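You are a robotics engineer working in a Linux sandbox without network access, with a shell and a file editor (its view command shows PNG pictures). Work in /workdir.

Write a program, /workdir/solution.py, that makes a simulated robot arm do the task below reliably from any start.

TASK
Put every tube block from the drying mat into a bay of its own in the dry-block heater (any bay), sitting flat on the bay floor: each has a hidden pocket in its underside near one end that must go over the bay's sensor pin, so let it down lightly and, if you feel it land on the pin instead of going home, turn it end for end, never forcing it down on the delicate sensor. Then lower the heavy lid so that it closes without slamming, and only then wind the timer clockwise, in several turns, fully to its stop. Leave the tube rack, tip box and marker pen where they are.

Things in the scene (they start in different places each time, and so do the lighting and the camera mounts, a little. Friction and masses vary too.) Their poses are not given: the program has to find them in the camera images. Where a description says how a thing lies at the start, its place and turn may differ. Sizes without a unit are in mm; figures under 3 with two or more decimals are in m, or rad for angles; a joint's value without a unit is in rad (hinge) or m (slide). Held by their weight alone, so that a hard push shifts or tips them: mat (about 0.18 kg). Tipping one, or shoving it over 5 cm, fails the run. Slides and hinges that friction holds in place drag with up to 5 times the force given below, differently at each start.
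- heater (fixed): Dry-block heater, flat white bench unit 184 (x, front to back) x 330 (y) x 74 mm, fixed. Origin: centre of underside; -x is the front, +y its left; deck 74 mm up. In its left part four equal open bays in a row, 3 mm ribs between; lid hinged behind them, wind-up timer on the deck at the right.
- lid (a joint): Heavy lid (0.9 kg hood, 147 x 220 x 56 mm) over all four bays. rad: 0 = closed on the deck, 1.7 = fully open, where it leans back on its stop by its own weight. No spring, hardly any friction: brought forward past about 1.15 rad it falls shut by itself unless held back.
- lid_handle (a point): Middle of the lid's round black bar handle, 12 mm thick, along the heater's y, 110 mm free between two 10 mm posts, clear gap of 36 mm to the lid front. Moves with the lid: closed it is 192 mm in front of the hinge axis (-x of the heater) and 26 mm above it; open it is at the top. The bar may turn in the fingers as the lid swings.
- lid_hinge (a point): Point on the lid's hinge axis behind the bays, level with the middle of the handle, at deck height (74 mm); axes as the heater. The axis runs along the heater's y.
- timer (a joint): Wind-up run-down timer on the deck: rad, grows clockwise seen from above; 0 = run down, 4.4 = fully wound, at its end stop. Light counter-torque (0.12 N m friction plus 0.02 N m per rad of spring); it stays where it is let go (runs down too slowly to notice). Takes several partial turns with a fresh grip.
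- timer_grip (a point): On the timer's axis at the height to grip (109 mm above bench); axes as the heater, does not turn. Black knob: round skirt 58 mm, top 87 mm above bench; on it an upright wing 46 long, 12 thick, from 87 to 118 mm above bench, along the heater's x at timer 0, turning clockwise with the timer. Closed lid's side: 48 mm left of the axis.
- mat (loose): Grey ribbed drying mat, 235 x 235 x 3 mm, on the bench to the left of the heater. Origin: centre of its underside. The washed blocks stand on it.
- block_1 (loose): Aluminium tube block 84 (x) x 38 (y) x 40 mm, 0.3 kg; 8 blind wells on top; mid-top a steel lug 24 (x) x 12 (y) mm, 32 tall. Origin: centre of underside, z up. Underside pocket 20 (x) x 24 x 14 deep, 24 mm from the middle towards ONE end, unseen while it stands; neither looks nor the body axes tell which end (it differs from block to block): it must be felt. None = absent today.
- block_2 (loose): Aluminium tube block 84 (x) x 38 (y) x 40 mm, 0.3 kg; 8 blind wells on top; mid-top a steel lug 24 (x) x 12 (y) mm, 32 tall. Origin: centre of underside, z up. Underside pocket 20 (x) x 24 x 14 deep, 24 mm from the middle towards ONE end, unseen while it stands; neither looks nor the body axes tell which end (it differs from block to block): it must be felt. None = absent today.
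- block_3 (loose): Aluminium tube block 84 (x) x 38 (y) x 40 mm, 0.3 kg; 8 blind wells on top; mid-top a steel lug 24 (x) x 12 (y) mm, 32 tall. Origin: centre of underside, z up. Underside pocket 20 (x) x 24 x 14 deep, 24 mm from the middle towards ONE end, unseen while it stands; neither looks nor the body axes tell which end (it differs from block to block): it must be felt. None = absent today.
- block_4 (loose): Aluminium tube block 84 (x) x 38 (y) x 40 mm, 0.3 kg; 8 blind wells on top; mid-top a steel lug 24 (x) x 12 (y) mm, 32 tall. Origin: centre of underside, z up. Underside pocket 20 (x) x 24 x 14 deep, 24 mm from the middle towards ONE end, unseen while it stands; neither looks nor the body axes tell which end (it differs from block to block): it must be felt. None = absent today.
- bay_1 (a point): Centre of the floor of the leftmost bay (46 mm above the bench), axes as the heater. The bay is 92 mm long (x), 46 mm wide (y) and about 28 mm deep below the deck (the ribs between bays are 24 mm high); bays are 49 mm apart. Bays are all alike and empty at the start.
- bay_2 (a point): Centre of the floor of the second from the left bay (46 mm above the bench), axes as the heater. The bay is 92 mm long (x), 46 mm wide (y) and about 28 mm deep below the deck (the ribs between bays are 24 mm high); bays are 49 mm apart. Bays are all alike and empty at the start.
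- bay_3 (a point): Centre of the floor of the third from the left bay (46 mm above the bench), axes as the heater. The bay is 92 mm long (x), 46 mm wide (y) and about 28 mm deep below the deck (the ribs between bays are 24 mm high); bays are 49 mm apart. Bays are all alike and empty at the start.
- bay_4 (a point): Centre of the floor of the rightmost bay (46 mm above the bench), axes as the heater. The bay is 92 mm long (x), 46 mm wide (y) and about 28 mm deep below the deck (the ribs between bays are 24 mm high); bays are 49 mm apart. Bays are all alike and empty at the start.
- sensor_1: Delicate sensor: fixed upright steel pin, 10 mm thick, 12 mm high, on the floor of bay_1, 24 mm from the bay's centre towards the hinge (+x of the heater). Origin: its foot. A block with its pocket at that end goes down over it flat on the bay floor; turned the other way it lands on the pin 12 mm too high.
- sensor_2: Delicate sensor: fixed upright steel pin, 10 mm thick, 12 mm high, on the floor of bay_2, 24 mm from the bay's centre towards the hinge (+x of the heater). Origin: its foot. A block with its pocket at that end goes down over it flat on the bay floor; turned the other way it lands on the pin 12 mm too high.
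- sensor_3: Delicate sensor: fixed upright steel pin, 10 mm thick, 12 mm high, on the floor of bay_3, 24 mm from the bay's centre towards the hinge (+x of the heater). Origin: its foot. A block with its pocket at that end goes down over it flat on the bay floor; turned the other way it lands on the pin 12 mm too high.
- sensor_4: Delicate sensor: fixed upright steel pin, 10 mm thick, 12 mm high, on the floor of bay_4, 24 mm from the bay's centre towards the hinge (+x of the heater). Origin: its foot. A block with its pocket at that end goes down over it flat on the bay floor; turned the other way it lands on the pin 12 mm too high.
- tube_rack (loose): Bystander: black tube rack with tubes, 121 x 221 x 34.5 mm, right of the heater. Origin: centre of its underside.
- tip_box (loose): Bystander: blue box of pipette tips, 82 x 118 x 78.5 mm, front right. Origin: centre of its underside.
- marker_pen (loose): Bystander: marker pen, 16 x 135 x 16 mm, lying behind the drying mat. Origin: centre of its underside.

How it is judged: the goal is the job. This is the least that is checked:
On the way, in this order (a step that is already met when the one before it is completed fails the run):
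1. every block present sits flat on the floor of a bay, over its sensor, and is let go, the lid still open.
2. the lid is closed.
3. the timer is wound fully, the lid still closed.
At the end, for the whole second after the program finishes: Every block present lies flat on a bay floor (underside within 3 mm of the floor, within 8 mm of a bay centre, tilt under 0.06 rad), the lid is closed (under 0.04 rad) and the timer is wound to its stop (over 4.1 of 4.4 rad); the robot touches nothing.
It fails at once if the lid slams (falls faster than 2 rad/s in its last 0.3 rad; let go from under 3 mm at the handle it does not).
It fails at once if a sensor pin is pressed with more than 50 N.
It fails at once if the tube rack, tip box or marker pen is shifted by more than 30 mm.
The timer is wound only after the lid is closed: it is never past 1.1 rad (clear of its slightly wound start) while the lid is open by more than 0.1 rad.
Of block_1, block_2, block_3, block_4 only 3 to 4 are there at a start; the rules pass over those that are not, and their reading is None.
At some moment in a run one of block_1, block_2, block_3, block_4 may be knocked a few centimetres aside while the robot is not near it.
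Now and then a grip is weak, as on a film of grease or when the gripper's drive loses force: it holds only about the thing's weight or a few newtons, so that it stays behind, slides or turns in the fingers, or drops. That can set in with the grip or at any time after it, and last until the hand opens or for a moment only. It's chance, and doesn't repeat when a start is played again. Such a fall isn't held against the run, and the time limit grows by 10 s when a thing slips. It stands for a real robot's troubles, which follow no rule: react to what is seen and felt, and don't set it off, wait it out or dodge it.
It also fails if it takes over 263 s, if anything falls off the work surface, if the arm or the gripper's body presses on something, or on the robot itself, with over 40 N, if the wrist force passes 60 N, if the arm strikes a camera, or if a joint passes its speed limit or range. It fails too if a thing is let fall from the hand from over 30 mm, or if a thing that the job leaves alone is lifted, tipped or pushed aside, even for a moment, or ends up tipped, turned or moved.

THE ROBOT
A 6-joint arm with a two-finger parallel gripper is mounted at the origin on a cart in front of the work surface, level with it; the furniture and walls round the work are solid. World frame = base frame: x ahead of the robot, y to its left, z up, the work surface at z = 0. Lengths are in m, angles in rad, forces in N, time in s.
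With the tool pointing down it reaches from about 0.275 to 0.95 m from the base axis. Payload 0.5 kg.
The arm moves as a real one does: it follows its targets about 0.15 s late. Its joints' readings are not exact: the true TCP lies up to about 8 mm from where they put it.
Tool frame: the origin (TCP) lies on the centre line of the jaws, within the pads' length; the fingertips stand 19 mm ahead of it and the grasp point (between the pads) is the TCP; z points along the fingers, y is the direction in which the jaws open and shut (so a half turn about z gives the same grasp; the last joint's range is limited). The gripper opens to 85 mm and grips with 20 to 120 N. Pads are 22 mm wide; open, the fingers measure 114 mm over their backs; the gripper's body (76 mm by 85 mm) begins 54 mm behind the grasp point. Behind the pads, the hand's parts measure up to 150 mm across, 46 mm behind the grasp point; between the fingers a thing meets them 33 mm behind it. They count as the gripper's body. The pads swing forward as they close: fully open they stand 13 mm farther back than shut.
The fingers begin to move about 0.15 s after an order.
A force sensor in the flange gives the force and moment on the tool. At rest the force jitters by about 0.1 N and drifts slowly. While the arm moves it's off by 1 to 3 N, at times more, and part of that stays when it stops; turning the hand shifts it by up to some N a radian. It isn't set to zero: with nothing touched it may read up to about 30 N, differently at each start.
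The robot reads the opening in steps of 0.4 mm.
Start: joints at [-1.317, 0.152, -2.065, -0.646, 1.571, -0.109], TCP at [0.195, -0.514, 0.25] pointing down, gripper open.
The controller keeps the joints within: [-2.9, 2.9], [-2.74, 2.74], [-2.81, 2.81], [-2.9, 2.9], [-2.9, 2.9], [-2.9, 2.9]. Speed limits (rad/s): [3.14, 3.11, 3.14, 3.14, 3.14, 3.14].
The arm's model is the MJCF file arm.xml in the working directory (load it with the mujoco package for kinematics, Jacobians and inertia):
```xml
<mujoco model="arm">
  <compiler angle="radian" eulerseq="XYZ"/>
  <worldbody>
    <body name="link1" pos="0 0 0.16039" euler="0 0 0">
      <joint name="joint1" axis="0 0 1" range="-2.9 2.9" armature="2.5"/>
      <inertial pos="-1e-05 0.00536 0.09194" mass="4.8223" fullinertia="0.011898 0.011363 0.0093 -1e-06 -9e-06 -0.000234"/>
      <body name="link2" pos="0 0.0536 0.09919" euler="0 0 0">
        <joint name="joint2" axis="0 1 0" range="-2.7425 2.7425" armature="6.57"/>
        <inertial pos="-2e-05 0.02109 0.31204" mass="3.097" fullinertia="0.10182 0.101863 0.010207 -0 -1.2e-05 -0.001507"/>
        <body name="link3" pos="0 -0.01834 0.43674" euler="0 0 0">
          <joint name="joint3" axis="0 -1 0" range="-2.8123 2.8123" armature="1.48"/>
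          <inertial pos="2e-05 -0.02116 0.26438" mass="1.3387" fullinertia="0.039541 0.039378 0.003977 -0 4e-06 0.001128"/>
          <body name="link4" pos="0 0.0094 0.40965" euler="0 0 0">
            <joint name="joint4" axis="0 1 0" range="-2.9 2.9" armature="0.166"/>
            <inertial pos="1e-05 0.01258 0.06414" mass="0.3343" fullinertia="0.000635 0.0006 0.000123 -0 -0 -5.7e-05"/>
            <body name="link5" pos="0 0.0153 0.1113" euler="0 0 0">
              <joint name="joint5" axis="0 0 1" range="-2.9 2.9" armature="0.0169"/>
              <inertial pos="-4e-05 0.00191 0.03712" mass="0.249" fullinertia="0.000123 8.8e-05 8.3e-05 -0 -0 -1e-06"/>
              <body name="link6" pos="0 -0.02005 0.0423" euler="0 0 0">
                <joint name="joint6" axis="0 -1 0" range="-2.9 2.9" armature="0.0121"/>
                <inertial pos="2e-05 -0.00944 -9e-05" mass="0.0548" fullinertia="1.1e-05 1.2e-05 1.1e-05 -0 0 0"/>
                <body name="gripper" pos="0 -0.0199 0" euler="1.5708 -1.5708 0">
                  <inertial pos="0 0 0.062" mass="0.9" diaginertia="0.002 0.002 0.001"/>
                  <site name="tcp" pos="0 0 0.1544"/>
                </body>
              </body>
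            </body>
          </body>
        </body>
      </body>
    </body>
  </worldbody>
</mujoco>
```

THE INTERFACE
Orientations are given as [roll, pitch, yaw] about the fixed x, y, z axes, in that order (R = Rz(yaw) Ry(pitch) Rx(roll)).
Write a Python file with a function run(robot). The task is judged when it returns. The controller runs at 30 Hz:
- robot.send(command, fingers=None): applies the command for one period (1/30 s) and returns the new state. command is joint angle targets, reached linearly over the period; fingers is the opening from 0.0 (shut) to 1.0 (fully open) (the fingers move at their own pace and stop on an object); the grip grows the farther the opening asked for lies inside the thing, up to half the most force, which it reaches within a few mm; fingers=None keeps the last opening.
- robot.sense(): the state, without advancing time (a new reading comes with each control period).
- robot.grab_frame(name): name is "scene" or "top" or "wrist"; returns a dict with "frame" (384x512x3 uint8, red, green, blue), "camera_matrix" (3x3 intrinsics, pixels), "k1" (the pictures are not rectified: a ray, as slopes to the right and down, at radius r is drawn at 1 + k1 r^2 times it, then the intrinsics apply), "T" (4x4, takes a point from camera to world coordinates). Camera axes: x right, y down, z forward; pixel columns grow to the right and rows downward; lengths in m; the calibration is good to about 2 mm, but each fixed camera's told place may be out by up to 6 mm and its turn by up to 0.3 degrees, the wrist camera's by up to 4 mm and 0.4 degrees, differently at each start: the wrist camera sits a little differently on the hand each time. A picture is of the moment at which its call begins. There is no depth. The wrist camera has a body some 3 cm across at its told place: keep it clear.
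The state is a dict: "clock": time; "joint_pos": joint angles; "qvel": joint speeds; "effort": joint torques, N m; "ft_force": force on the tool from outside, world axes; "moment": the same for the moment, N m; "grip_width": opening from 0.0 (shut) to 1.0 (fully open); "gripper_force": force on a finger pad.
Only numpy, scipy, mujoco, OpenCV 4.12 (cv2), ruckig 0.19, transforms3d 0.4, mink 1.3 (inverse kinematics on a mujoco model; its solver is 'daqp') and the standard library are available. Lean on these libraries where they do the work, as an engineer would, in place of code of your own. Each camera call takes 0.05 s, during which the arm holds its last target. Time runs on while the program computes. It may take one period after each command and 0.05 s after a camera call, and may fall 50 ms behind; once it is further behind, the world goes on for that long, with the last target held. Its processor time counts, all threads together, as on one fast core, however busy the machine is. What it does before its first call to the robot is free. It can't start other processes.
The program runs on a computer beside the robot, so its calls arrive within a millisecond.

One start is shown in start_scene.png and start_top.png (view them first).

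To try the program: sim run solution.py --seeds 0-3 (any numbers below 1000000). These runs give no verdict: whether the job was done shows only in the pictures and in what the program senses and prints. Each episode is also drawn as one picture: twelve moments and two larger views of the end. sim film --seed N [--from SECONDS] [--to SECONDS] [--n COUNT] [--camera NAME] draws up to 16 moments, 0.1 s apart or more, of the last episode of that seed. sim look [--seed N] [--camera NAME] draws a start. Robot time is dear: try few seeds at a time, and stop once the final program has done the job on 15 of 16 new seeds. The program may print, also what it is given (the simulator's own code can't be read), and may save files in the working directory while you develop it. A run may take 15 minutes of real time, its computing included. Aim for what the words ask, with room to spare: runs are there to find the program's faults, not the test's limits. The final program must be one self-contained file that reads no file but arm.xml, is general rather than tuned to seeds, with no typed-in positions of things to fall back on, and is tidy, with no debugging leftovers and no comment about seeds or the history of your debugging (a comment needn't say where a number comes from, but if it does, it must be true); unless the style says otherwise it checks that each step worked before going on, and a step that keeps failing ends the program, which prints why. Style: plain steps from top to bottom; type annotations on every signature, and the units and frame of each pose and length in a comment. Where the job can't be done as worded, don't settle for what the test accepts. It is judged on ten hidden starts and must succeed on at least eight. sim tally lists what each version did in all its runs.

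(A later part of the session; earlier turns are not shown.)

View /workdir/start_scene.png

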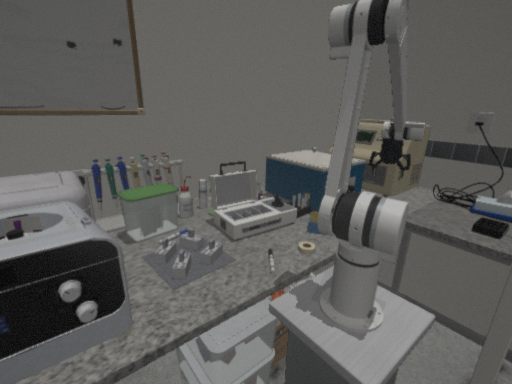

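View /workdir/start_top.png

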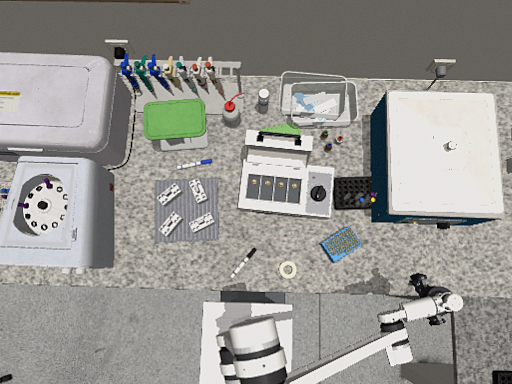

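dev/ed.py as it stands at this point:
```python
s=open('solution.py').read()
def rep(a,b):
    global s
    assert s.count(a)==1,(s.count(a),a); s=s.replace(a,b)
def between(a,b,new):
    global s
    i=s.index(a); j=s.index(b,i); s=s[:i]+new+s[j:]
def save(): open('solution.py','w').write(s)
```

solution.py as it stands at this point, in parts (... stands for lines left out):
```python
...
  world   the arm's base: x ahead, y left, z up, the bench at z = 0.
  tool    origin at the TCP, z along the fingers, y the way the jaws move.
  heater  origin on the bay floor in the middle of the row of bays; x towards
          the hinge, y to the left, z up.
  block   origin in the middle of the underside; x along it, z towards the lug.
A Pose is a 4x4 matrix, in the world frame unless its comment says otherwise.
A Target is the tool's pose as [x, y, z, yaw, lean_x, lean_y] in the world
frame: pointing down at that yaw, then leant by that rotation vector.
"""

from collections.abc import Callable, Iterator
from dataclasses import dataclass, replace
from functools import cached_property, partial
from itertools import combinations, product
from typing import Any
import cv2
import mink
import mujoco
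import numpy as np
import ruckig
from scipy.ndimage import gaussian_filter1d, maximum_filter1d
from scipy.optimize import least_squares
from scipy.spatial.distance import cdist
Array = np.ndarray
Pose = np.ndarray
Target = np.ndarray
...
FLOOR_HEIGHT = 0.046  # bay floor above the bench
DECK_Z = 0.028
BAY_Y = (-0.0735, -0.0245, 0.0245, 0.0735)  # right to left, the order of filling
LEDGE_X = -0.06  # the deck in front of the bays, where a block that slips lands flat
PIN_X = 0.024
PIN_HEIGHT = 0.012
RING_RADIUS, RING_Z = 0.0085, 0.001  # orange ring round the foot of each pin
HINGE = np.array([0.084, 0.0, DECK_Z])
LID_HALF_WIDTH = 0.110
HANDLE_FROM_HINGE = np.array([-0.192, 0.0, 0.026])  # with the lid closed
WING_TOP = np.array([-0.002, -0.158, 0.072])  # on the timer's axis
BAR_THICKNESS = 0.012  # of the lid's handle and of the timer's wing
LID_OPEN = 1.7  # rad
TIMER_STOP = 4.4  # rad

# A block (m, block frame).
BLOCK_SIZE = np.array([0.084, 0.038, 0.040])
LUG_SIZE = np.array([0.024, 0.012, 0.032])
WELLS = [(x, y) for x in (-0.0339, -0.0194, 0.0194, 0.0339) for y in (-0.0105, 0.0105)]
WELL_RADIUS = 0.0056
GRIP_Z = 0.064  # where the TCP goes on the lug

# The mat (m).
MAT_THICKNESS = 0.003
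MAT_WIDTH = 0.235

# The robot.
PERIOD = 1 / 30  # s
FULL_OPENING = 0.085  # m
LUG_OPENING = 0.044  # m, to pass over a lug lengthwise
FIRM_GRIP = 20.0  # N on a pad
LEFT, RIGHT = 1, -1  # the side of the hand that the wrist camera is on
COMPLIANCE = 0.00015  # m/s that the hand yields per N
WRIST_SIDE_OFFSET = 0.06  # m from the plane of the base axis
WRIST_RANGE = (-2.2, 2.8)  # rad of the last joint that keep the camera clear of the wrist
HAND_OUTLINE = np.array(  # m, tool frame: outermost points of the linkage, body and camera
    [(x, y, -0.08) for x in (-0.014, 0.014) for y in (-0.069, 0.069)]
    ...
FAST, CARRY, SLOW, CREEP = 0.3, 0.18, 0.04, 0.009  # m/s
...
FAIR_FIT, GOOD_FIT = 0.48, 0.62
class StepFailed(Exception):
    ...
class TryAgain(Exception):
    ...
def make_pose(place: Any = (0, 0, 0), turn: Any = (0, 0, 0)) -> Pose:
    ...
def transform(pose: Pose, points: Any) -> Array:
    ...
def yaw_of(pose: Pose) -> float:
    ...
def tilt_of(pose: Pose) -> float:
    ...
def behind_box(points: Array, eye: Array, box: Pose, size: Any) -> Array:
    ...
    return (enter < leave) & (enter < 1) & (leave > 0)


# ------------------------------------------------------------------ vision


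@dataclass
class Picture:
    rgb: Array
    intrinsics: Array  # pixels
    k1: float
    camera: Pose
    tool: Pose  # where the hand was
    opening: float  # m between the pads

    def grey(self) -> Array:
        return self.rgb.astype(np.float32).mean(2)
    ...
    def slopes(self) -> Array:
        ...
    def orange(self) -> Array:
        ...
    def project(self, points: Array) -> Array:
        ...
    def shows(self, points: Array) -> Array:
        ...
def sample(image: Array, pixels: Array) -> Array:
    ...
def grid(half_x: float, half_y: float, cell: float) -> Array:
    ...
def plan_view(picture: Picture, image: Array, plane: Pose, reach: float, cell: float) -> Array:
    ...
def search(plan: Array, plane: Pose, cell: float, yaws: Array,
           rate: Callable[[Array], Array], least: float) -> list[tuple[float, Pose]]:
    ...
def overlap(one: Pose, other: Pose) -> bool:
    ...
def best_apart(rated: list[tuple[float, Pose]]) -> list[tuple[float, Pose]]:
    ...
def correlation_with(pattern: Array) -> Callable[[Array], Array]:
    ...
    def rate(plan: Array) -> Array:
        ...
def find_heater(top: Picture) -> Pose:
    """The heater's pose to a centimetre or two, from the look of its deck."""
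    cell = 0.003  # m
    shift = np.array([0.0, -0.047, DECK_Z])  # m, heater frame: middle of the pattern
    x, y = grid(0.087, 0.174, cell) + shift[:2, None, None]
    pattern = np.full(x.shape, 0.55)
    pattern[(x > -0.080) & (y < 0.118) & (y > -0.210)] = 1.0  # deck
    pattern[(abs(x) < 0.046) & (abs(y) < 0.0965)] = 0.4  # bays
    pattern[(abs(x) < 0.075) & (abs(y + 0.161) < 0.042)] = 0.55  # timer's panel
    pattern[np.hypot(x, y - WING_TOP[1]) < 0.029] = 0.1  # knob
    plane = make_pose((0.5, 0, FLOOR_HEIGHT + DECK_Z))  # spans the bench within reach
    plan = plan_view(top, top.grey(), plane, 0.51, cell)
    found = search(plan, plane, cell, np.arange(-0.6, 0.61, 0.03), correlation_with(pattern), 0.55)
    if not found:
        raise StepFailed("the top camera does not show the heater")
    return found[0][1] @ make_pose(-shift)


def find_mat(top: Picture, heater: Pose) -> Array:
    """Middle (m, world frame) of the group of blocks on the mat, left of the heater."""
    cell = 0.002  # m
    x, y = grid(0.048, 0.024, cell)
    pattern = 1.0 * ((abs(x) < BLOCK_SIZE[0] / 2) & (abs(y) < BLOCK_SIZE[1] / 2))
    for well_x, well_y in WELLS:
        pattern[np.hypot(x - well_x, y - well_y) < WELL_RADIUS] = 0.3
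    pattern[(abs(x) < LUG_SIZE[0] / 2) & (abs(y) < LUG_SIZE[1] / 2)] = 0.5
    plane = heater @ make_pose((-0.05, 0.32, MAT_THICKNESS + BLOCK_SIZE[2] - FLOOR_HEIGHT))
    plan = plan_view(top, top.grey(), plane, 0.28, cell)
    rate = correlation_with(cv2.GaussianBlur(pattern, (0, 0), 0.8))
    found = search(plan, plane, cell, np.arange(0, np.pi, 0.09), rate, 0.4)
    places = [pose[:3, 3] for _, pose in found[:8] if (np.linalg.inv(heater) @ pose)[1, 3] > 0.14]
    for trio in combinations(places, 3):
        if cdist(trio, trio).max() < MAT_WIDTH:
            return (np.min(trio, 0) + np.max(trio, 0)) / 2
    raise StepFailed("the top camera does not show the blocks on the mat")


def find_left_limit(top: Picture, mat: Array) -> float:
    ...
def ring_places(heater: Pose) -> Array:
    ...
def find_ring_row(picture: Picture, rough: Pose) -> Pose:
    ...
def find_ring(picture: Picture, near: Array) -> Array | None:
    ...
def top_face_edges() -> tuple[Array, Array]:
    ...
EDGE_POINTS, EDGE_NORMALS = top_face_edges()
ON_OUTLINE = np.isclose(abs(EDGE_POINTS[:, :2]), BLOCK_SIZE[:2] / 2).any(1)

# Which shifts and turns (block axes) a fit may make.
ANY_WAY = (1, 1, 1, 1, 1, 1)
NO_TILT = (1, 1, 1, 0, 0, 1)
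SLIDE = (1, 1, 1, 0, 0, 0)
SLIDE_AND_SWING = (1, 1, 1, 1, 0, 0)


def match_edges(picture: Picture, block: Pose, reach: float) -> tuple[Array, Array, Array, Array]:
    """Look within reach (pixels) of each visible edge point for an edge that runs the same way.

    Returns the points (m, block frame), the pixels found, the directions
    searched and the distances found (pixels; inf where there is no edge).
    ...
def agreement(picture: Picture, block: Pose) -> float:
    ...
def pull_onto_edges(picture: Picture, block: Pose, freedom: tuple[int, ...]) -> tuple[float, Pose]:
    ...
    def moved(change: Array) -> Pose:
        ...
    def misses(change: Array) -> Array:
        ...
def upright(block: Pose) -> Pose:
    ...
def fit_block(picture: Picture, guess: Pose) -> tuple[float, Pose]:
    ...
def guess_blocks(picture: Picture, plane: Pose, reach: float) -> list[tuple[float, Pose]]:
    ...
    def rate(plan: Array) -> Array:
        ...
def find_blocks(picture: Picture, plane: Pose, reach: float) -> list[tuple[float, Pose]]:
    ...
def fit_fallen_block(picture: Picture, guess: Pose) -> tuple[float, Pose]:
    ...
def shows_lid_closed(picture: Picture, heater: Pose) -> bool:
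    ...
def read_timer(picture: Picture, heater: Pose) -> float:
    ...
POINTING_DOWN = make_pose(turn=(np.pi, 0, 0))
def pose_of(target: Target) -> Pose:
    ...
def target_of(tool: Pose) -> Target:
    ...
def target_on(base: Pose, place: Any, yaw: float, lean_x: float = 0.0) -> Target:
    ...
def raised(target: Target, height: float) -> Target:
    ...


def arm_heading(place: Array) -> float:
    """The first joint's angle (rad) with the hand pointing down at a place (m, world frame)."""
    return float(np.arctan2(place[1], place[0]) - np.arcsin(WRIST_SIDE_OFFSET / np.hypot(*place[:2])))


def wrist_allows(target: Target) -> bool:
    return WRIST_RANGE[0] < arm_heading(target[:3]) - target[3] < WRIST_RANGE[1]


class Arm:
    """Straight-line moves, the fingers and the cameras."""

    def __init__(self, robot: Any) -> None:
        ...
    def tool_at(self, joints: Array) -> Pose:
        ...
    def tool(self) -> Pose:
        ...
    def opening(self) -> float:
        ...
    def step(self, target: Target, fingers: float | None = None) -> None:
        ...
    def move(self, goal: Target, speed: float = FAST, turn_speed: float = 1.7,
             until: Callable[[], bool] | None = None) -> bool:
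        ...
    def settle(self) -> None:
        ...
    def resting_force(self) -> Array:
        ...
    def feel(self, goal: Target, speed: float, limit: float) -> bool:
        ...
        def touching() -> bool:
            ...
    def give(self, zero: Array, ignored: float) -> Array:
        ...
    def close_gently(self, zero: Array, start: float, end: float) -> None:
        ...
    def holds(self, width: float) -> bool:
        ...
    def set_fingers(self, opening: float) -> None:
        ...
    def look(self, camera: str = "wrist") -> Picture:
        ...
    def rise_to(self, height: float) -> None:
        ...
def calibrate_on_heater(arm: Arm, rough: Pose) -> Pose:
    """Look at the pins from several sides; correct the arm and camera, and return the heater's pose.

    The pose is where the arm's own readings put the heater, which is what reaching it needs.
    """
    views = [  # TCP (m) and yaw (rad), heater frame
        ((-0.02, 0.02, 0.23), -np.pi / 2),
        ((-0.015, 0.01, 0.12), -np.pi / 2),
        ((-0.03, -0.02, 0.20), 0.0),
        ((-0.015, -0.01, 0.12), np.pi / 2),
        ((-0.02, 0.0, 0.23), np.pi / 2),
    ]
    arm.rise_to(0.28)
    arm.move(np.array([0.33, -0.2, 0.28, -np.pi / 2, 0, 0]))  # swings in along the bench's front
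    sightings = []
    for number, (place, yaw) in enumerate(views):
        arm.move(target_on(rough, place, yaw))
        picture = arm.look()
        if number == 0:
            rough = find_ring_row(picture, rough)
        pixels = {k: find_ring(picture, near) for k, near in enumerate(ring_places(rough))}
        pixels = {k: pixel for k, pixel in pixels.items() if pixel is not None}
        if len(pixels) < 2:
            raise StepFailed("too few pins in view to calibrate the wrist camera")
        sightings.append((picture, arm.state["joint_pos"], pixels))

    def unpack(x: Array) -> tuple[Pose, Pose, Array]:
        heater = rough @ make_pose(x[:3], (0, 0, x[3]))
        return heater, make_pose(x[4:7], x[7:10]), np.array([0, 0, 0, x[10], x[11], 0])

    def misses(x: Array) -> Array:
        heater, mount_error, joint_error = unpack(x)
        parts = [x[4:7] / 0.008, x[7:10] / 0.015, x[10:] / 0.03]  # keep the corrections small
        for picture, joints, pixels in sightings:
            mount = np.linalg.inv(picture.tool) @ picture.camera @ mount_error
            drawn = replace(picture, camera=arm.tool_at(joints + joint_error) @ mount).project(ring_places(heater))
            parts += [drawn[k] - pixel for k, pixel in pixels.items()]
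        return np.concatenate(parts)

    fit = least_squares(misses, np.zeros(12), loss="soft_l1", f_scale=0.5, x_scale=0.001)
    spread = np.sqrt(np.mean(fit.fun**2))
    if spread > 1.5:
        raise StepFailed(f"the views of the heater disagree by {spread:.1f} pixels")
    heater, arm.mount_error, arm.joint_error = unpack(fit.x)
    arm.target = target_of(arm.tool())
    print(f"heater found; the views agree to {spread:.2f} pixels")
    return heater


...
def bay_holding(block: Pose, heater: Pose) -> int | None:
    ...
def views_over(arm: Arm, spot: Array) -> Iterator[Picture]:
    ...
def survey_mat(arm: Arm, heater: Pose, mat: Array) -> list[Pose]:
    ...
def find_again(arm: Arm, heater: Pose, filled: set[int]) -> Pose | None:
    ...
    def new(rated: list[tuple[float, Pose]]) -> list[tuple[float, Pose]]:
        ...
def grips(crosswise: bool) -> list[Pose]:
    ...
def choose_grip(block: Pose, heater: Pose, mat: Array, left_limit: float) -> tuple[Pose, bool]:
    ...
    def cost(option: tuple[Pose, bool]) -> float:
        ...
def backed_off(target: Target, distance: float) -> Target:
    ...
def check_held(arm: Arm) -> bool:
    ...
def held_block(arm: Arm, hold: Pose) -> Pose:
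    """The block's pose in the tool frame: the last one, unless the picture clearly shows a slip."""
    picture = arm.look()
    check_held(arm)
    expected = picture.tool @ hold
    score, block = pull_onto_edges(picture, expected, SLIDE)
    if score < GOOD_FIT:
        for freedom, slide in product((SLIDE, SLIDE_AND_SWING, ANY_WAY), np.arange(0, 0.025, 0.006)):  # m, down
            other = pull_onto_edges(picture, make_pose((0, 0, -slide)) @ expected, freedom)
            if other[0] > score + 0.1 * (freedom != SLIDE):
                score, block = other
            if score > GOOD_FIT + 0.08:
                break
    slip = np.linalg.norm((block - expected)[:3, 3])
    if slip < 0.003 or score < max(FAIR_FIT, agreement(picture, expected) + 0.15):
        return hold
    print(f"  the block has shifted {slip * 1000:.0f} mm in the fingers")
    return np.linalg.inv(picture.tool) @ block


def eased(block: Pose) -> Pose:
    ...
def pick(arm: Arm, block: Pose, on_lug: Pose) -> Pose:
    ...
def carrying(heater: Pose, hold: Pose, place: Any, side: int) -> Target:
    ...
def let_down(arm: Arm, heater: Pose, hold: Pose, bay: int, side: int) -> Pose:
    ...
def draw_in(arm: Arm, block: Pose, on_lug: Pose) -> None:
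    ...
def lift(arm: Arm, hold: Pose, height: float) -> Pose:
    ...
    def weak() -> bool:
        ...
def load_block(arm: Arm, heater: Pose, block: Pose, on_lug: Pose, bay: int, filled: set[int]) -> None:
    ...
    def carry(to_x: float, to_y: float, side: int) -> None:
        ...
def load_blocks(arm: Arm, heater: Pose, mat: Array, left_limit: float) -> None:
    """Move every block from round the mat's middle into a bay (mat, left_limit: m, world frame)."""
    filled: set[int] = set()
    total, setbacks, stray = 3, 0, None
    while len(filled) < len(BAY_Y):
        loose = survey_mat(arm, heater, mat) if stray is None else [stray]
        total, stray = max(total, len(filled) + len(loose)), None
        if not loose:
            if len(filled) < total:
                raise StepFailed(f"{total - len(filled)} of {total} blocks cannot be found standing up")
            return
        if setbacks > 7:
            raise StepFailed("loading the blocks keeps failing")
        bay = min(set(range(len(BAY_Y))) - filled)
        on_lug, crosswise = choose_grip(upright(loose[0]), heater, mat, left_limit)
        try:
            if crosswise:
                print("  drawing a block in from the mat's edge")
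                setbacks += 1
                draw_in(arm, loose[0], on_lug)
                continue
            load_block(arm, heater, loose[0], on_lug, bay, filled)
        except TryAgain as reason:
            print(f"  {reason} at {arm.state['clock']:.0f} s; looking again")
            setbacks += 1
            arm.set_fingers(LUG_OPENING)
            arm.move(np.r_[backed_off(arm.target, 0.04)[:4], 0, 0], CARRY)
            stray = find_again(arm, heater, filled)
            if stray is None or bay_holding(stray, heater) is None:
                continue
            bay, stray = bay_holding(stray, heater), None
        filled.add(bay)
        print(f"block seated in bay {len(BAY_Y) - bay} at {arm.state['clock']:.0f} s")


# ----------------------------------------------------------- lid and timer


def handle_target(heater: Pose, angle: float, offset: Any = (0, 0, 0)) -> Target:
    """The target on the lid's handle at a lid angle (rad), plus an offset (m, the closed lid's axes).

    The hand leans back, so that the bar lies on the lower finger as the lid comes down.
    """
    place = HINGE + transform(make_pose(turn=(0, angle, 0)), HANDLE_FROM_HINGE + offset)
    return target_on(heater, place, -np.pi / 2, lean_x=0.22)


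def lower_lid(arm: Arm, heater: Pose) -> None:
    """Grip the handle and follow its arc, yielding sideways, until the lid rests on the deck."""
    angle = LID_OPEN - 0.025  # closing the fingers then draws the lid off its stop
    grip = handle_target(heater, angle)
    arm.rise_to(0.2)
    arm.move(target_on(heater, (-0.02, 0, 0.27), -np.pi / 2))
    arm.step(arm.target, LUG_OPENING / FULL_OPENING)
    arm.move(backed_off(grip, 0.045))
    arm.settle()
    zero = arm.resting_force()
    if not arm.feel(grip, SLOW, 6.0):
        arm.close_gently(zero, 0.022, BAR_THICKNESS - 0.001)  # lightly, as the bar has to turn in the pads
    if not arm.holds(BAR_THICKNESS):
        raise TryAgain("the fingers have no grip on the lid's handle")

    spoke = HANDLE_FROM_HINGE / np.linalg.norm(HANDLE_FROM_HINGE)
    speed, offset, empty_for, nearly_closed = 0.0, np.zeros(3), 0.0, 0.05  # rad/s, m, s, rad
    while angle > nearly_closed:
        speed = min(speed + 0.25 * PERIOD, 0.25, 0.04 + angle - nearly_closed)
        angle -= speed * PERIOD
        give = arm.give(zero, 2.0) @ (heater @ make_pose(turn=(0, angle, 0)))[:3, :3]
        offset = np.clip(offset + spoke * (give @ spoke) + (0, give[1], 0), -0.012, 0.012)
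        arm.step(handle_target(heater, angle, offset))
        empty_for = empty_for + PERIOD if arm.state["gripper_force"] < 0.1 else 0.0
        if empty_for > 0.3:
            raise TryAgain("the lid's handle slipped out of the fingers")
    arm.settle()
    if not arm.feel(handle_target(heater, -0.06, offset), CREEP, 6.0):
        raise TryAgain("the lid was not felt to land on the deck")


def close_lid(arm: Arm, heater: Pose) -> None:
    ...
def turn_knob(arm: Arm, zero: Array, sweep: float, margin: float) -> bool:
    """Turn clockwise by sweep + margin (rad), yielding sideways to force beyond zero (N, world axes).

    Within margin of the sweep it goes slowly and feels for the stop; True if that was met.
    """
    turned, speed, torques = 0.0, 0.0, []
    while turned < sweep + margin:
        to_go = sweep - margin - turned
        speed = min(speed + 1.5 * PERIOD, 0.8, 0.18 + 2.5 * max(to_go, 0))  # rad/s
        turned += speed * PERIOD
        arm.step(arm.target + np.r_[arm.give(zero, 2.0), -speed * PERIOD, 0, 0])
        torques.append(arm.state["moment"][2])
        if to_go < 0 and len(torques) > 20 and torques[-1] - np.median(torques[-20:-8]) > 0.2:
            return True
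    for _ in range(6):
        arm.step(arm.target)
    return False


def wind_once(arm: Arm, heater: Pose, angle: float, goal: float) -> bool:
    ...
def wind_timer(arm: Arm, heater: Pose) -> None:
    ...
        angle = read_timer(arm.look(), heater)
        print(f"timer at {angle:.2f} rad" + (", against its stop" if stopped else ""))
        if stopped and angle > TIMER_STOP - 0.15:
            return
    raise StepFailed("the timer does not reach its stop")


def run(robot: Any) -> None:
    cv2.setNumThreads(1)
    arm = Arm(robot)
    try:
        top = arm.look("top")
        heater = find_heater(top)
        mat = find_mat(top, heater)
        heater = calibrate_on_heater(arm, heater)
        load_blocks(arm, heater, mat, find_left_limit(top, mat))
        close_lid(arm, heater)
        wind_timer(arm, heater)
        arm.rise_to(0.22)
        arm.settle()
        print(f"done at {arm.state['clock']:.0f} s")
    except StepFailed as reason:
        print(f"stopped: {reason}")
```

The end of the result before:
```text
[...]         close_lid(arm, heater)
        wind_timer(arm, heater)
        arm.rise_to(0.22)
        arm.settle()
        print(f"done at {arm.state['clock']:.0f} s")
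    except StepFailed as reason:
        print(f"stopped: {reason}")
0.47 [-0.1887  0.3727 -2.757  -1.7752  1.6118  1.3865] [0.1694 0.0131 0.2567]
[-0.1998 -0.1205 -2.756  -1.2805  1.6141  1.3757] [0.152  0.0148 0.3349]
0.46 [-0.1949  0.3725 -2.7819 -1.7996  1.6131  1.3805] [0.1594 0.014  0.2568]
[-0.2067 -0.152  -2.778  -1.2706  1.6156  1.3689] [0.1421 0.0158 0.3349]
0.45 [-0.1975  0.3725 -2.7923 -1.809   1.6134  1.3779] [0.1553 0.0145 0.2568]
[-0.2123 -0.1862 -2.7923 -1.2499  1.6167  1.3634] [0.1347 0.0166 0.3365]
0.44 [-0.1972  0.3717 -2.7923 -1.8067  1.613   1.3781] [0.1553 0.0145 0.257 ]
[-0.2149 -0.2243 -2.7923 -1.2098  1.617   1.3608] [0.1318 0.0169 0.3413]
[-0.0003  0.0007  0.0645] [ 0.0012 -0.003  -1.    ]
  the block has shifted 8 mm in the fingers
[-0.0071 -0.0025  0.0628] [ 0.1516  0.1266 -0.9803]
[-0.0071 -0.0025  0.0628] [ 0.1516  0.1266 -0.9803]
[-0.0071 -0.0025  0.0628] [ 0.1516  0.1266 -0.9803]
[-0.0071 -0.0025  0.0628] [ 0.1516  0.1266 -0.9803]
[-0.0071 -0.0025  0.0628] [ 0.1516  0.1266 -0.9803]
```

```bash
cd /workdir; python - <<'E'
import sys;sys.path.insert(0,'dev')
from ed import *
rep("frame: pointing down at that yaw, then leant by that rotation vector.","frame: pointing down, leant by that rotation vector, then turned by that yaw.")
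rep("SLIDE_AND_SWING = (1, 1, 1, 1, 0, 0)\n","SLIDE_AND_ROLL = (1, 1, 1, 1, 0, 0)\nSLIDE_AND_PITCH = (1, 1, 1, 0, 1, 0)\n")
rep("        for freedom, slide in product((SLIDE, SLIDE_AND_SWING, ANY_WAY), np.arange(0, 0.025, 0.006)):  # m, down\n","        slides = np.arange(0, 0.025, 0.006)  # m, straight down\n        for freedom, slide in product((SLIDE, SLIDE_AND_PITCH, SLIDE_AND_ROLL), slides):\n")
rep("    slip = np.linalg.norm((block - expected)[:3, 3])\n","    slip = np.linalg.norm(transform(block, EDGE_POINTS) - transform(expected, EDGE_POINTS), axis=1).max()\n")
rep("""    The hand leans back, so that the bar lies on the lower finger as the lid comes down.
""","""    The hand leans back, as far as the elbow allows, so that the bar lies on the lower finger.
""")
rep("    return target_on(heater, place, -np.pi / 2, lean_x=0.22)","""    nearest = np.hypot(*transform(heater, HINGE + HANDLE_FROM_HINGE)[:2])  # m from the base axis
    return target_on(heater, place, -np.pi / 2, lean_x=np.interp(nearest, (0.33, 0.368), (0.0, 0.22)))""")
rep("BAR_THICKNESS - 0.001)","BAR_THICKNESS - 0.0012)")
rep("""            raise TryAgain("the lid's handle slipped out of the fingers")
""","""            raise TryAgain("the lid's handle slipped out of the fingers")
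        if angle < 0.18 and arm.state["ft_force"][2] - zero[2] > 8.0:
            return  # the bar has slid down the pads, and the lid has landed early
""")
rep("""        torques.append(arm""","""        if arm.opening() > BAR_THICKNESS + 0.003:
            print("  the wing is turning in the fingers")
            return False
        torques.append(arm""")
rep("    plane = heater @ make_pose((-0.05, 0.32, MAT_THICKNESS + BLOCK_SIZE[2] - FLOOR_HEIGHT))\n","    # The search spans the bench left of the heater, level with the blocks' tops (m, heater frame).\n    plane = heater @ make_pose((-0.05, 0.32, MAT_THICKNESS + BLOCK_SIZE[2] - FLOOR_HEIGHT))\n")
rep("  # spans the bench within reach","  # m, world frame: the search spans the arm's reach")
rep("  # swings in along the bench's front","  # world frame: in along the bench's front edge")
rep("    total, setbacks, stray = 3, 0, None\n","    total, setbacks = FEWEST_BLOCKS, 0\n    stray: Pose | None = None  # a block left over from a failed try\n")
rep("GRIP_Z = 0.064  # where the TCP goes on the lug\n","GRIP_Z = 0.064  # where the TCP goes on the lug\nFEWEST_BLOCKS = 3\n")
rep('def run(robot: Any) -> None:\n','def run(robot: Any) -> None:\n    """Do the whole job, or print why it had to stop."""\n')
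rep('class Picture:\n','class Picture:\n    """A camera frame with all that is needed to measure in it."""\n\n')
rep('def wrist_allows(target: Target) -> bool:\n','def wrist_allows(target: Target) -> bool:\n    """Whether the last joint can take the target\'s yaw."""\n')
save()
E
awk 'length>120' solution.py; md5sum solution.py; time sim run solution.py --seeds 100-103
```

```text
67414da297e6290b6351e39823021155  solution.py
seed 100: ran (186.9 s, 3.22 s of it while the program computed)
  peaks (forces smoothed over 0.04 s; joint_speed as a share of its limit): {'wrist_N': 40.23, 'joint_speed': 0.62}
  printed:
    heater found; the views agree to 0.11 pixels
      felt the pin 12.5 mm above the floor; turning the block
    block seated in bay 4 at 41 s
      felt the pin 12.3 mm above the floor; turning the block
    block seated in bay 3 at 73 s
      felt the pin 12.1 mm above the floor; turning the block
    block seated in bay 2 at 105 s
      felt the pin 12.3 mm above the floor; turning the block
    block seated in bay 1 at 134 s
    lid closed at 154 s
    timer at 1.73 rad
    timer at 3.06 rad
    timer at 4.39 rad, against its stop
    done at 186 s
seed 101: ran (169.6 s, 4.42 s of it while the program computed)
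  peaks (forces smoothed over 0.04 s; joint_speed as a share of its limit): {'wrist_N': 29.34, 'joint_speed': 0.64}
  printed:
    heater found; the views agree to 0.09 pixels
      the block has shifted 7 mm in the fingers
      felt the pin 12.3 mm above the floor; turning the block
    block seated in bay 4 at 42 s
      felt the pin 12.0 mm above the floor; turning the block
    block seated in bay 3 at 73 s
    block seated in bay 2 at 96 s
    block seated in bay 1 at 118 s
    lid closed at 136 s
    timer at 1.73 rad
    timer at 3.07 rad
    timer at 4.45 rad, against its stop
    done at 168 s
seed 102: ran (177.73 s, 8.5 s of it while the program computed)
  peaks (forces smoothed over 0.04 s; joint_speed as a share of its limit): {'wrist_N': 30.96, 'joint_speed': 0.64}
  printed:
    heater found; the views agree to 0.09 pixels
      felt the pin 12.5 mm above the floor; turning the block
    block seated in bay 4 at 41 s
      felt the pin 11.9 mm above the floor; turning the block
    block seated in bay 3 at 73 s
      the grip went weak at 84 s; looking again
      the block slipped out of the fingers at 97 s; looking again
    block seated in bay 2 at 119 s
    lid closed at 144 s
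    timer at 1.64 rad
    timer at 3.02 rad
    timer at 4.43 rad, against its stop
    done at 176 s
seed 103: ran (159.93 s, 3.57 s of it while the program computed)
  peaks (forces smoothed over 0.04 s; joint_speed as a share of its limit): {'wrist_N': 29.26, 'joint_speed': 0.61}
  printed:
    heater found; the views agree to 0.11 pixels
      the block has shifted 5 mm in the fingers
    block seated in bay 4 at 34 s
    block seated in bay 3 at 55 s
      felt the pin 12.3 mm above the floor; turning the block
    block seated in bay 2 at 86 s
    block seated in bay 1 at 108 s
    lid closed at 126 s
    timer at 1.44 rad
    timer at 2.90 rad
    timer at 4.43 rad, against its stop
    done at 159 s
seed 100 drawn, picture: /workdir/pics/film_30_100.png
seed 101 drawn, picture: /workdir/pics/film_30_101.png
seed 102 drawn, picture: /workdir/pics/film_30_102.png
seed 103 drawn, picture: /workdir/pics/film_30_103.png
4 run

real	3m21.584s
user	0m0.047s
sys	0m0.004s
```

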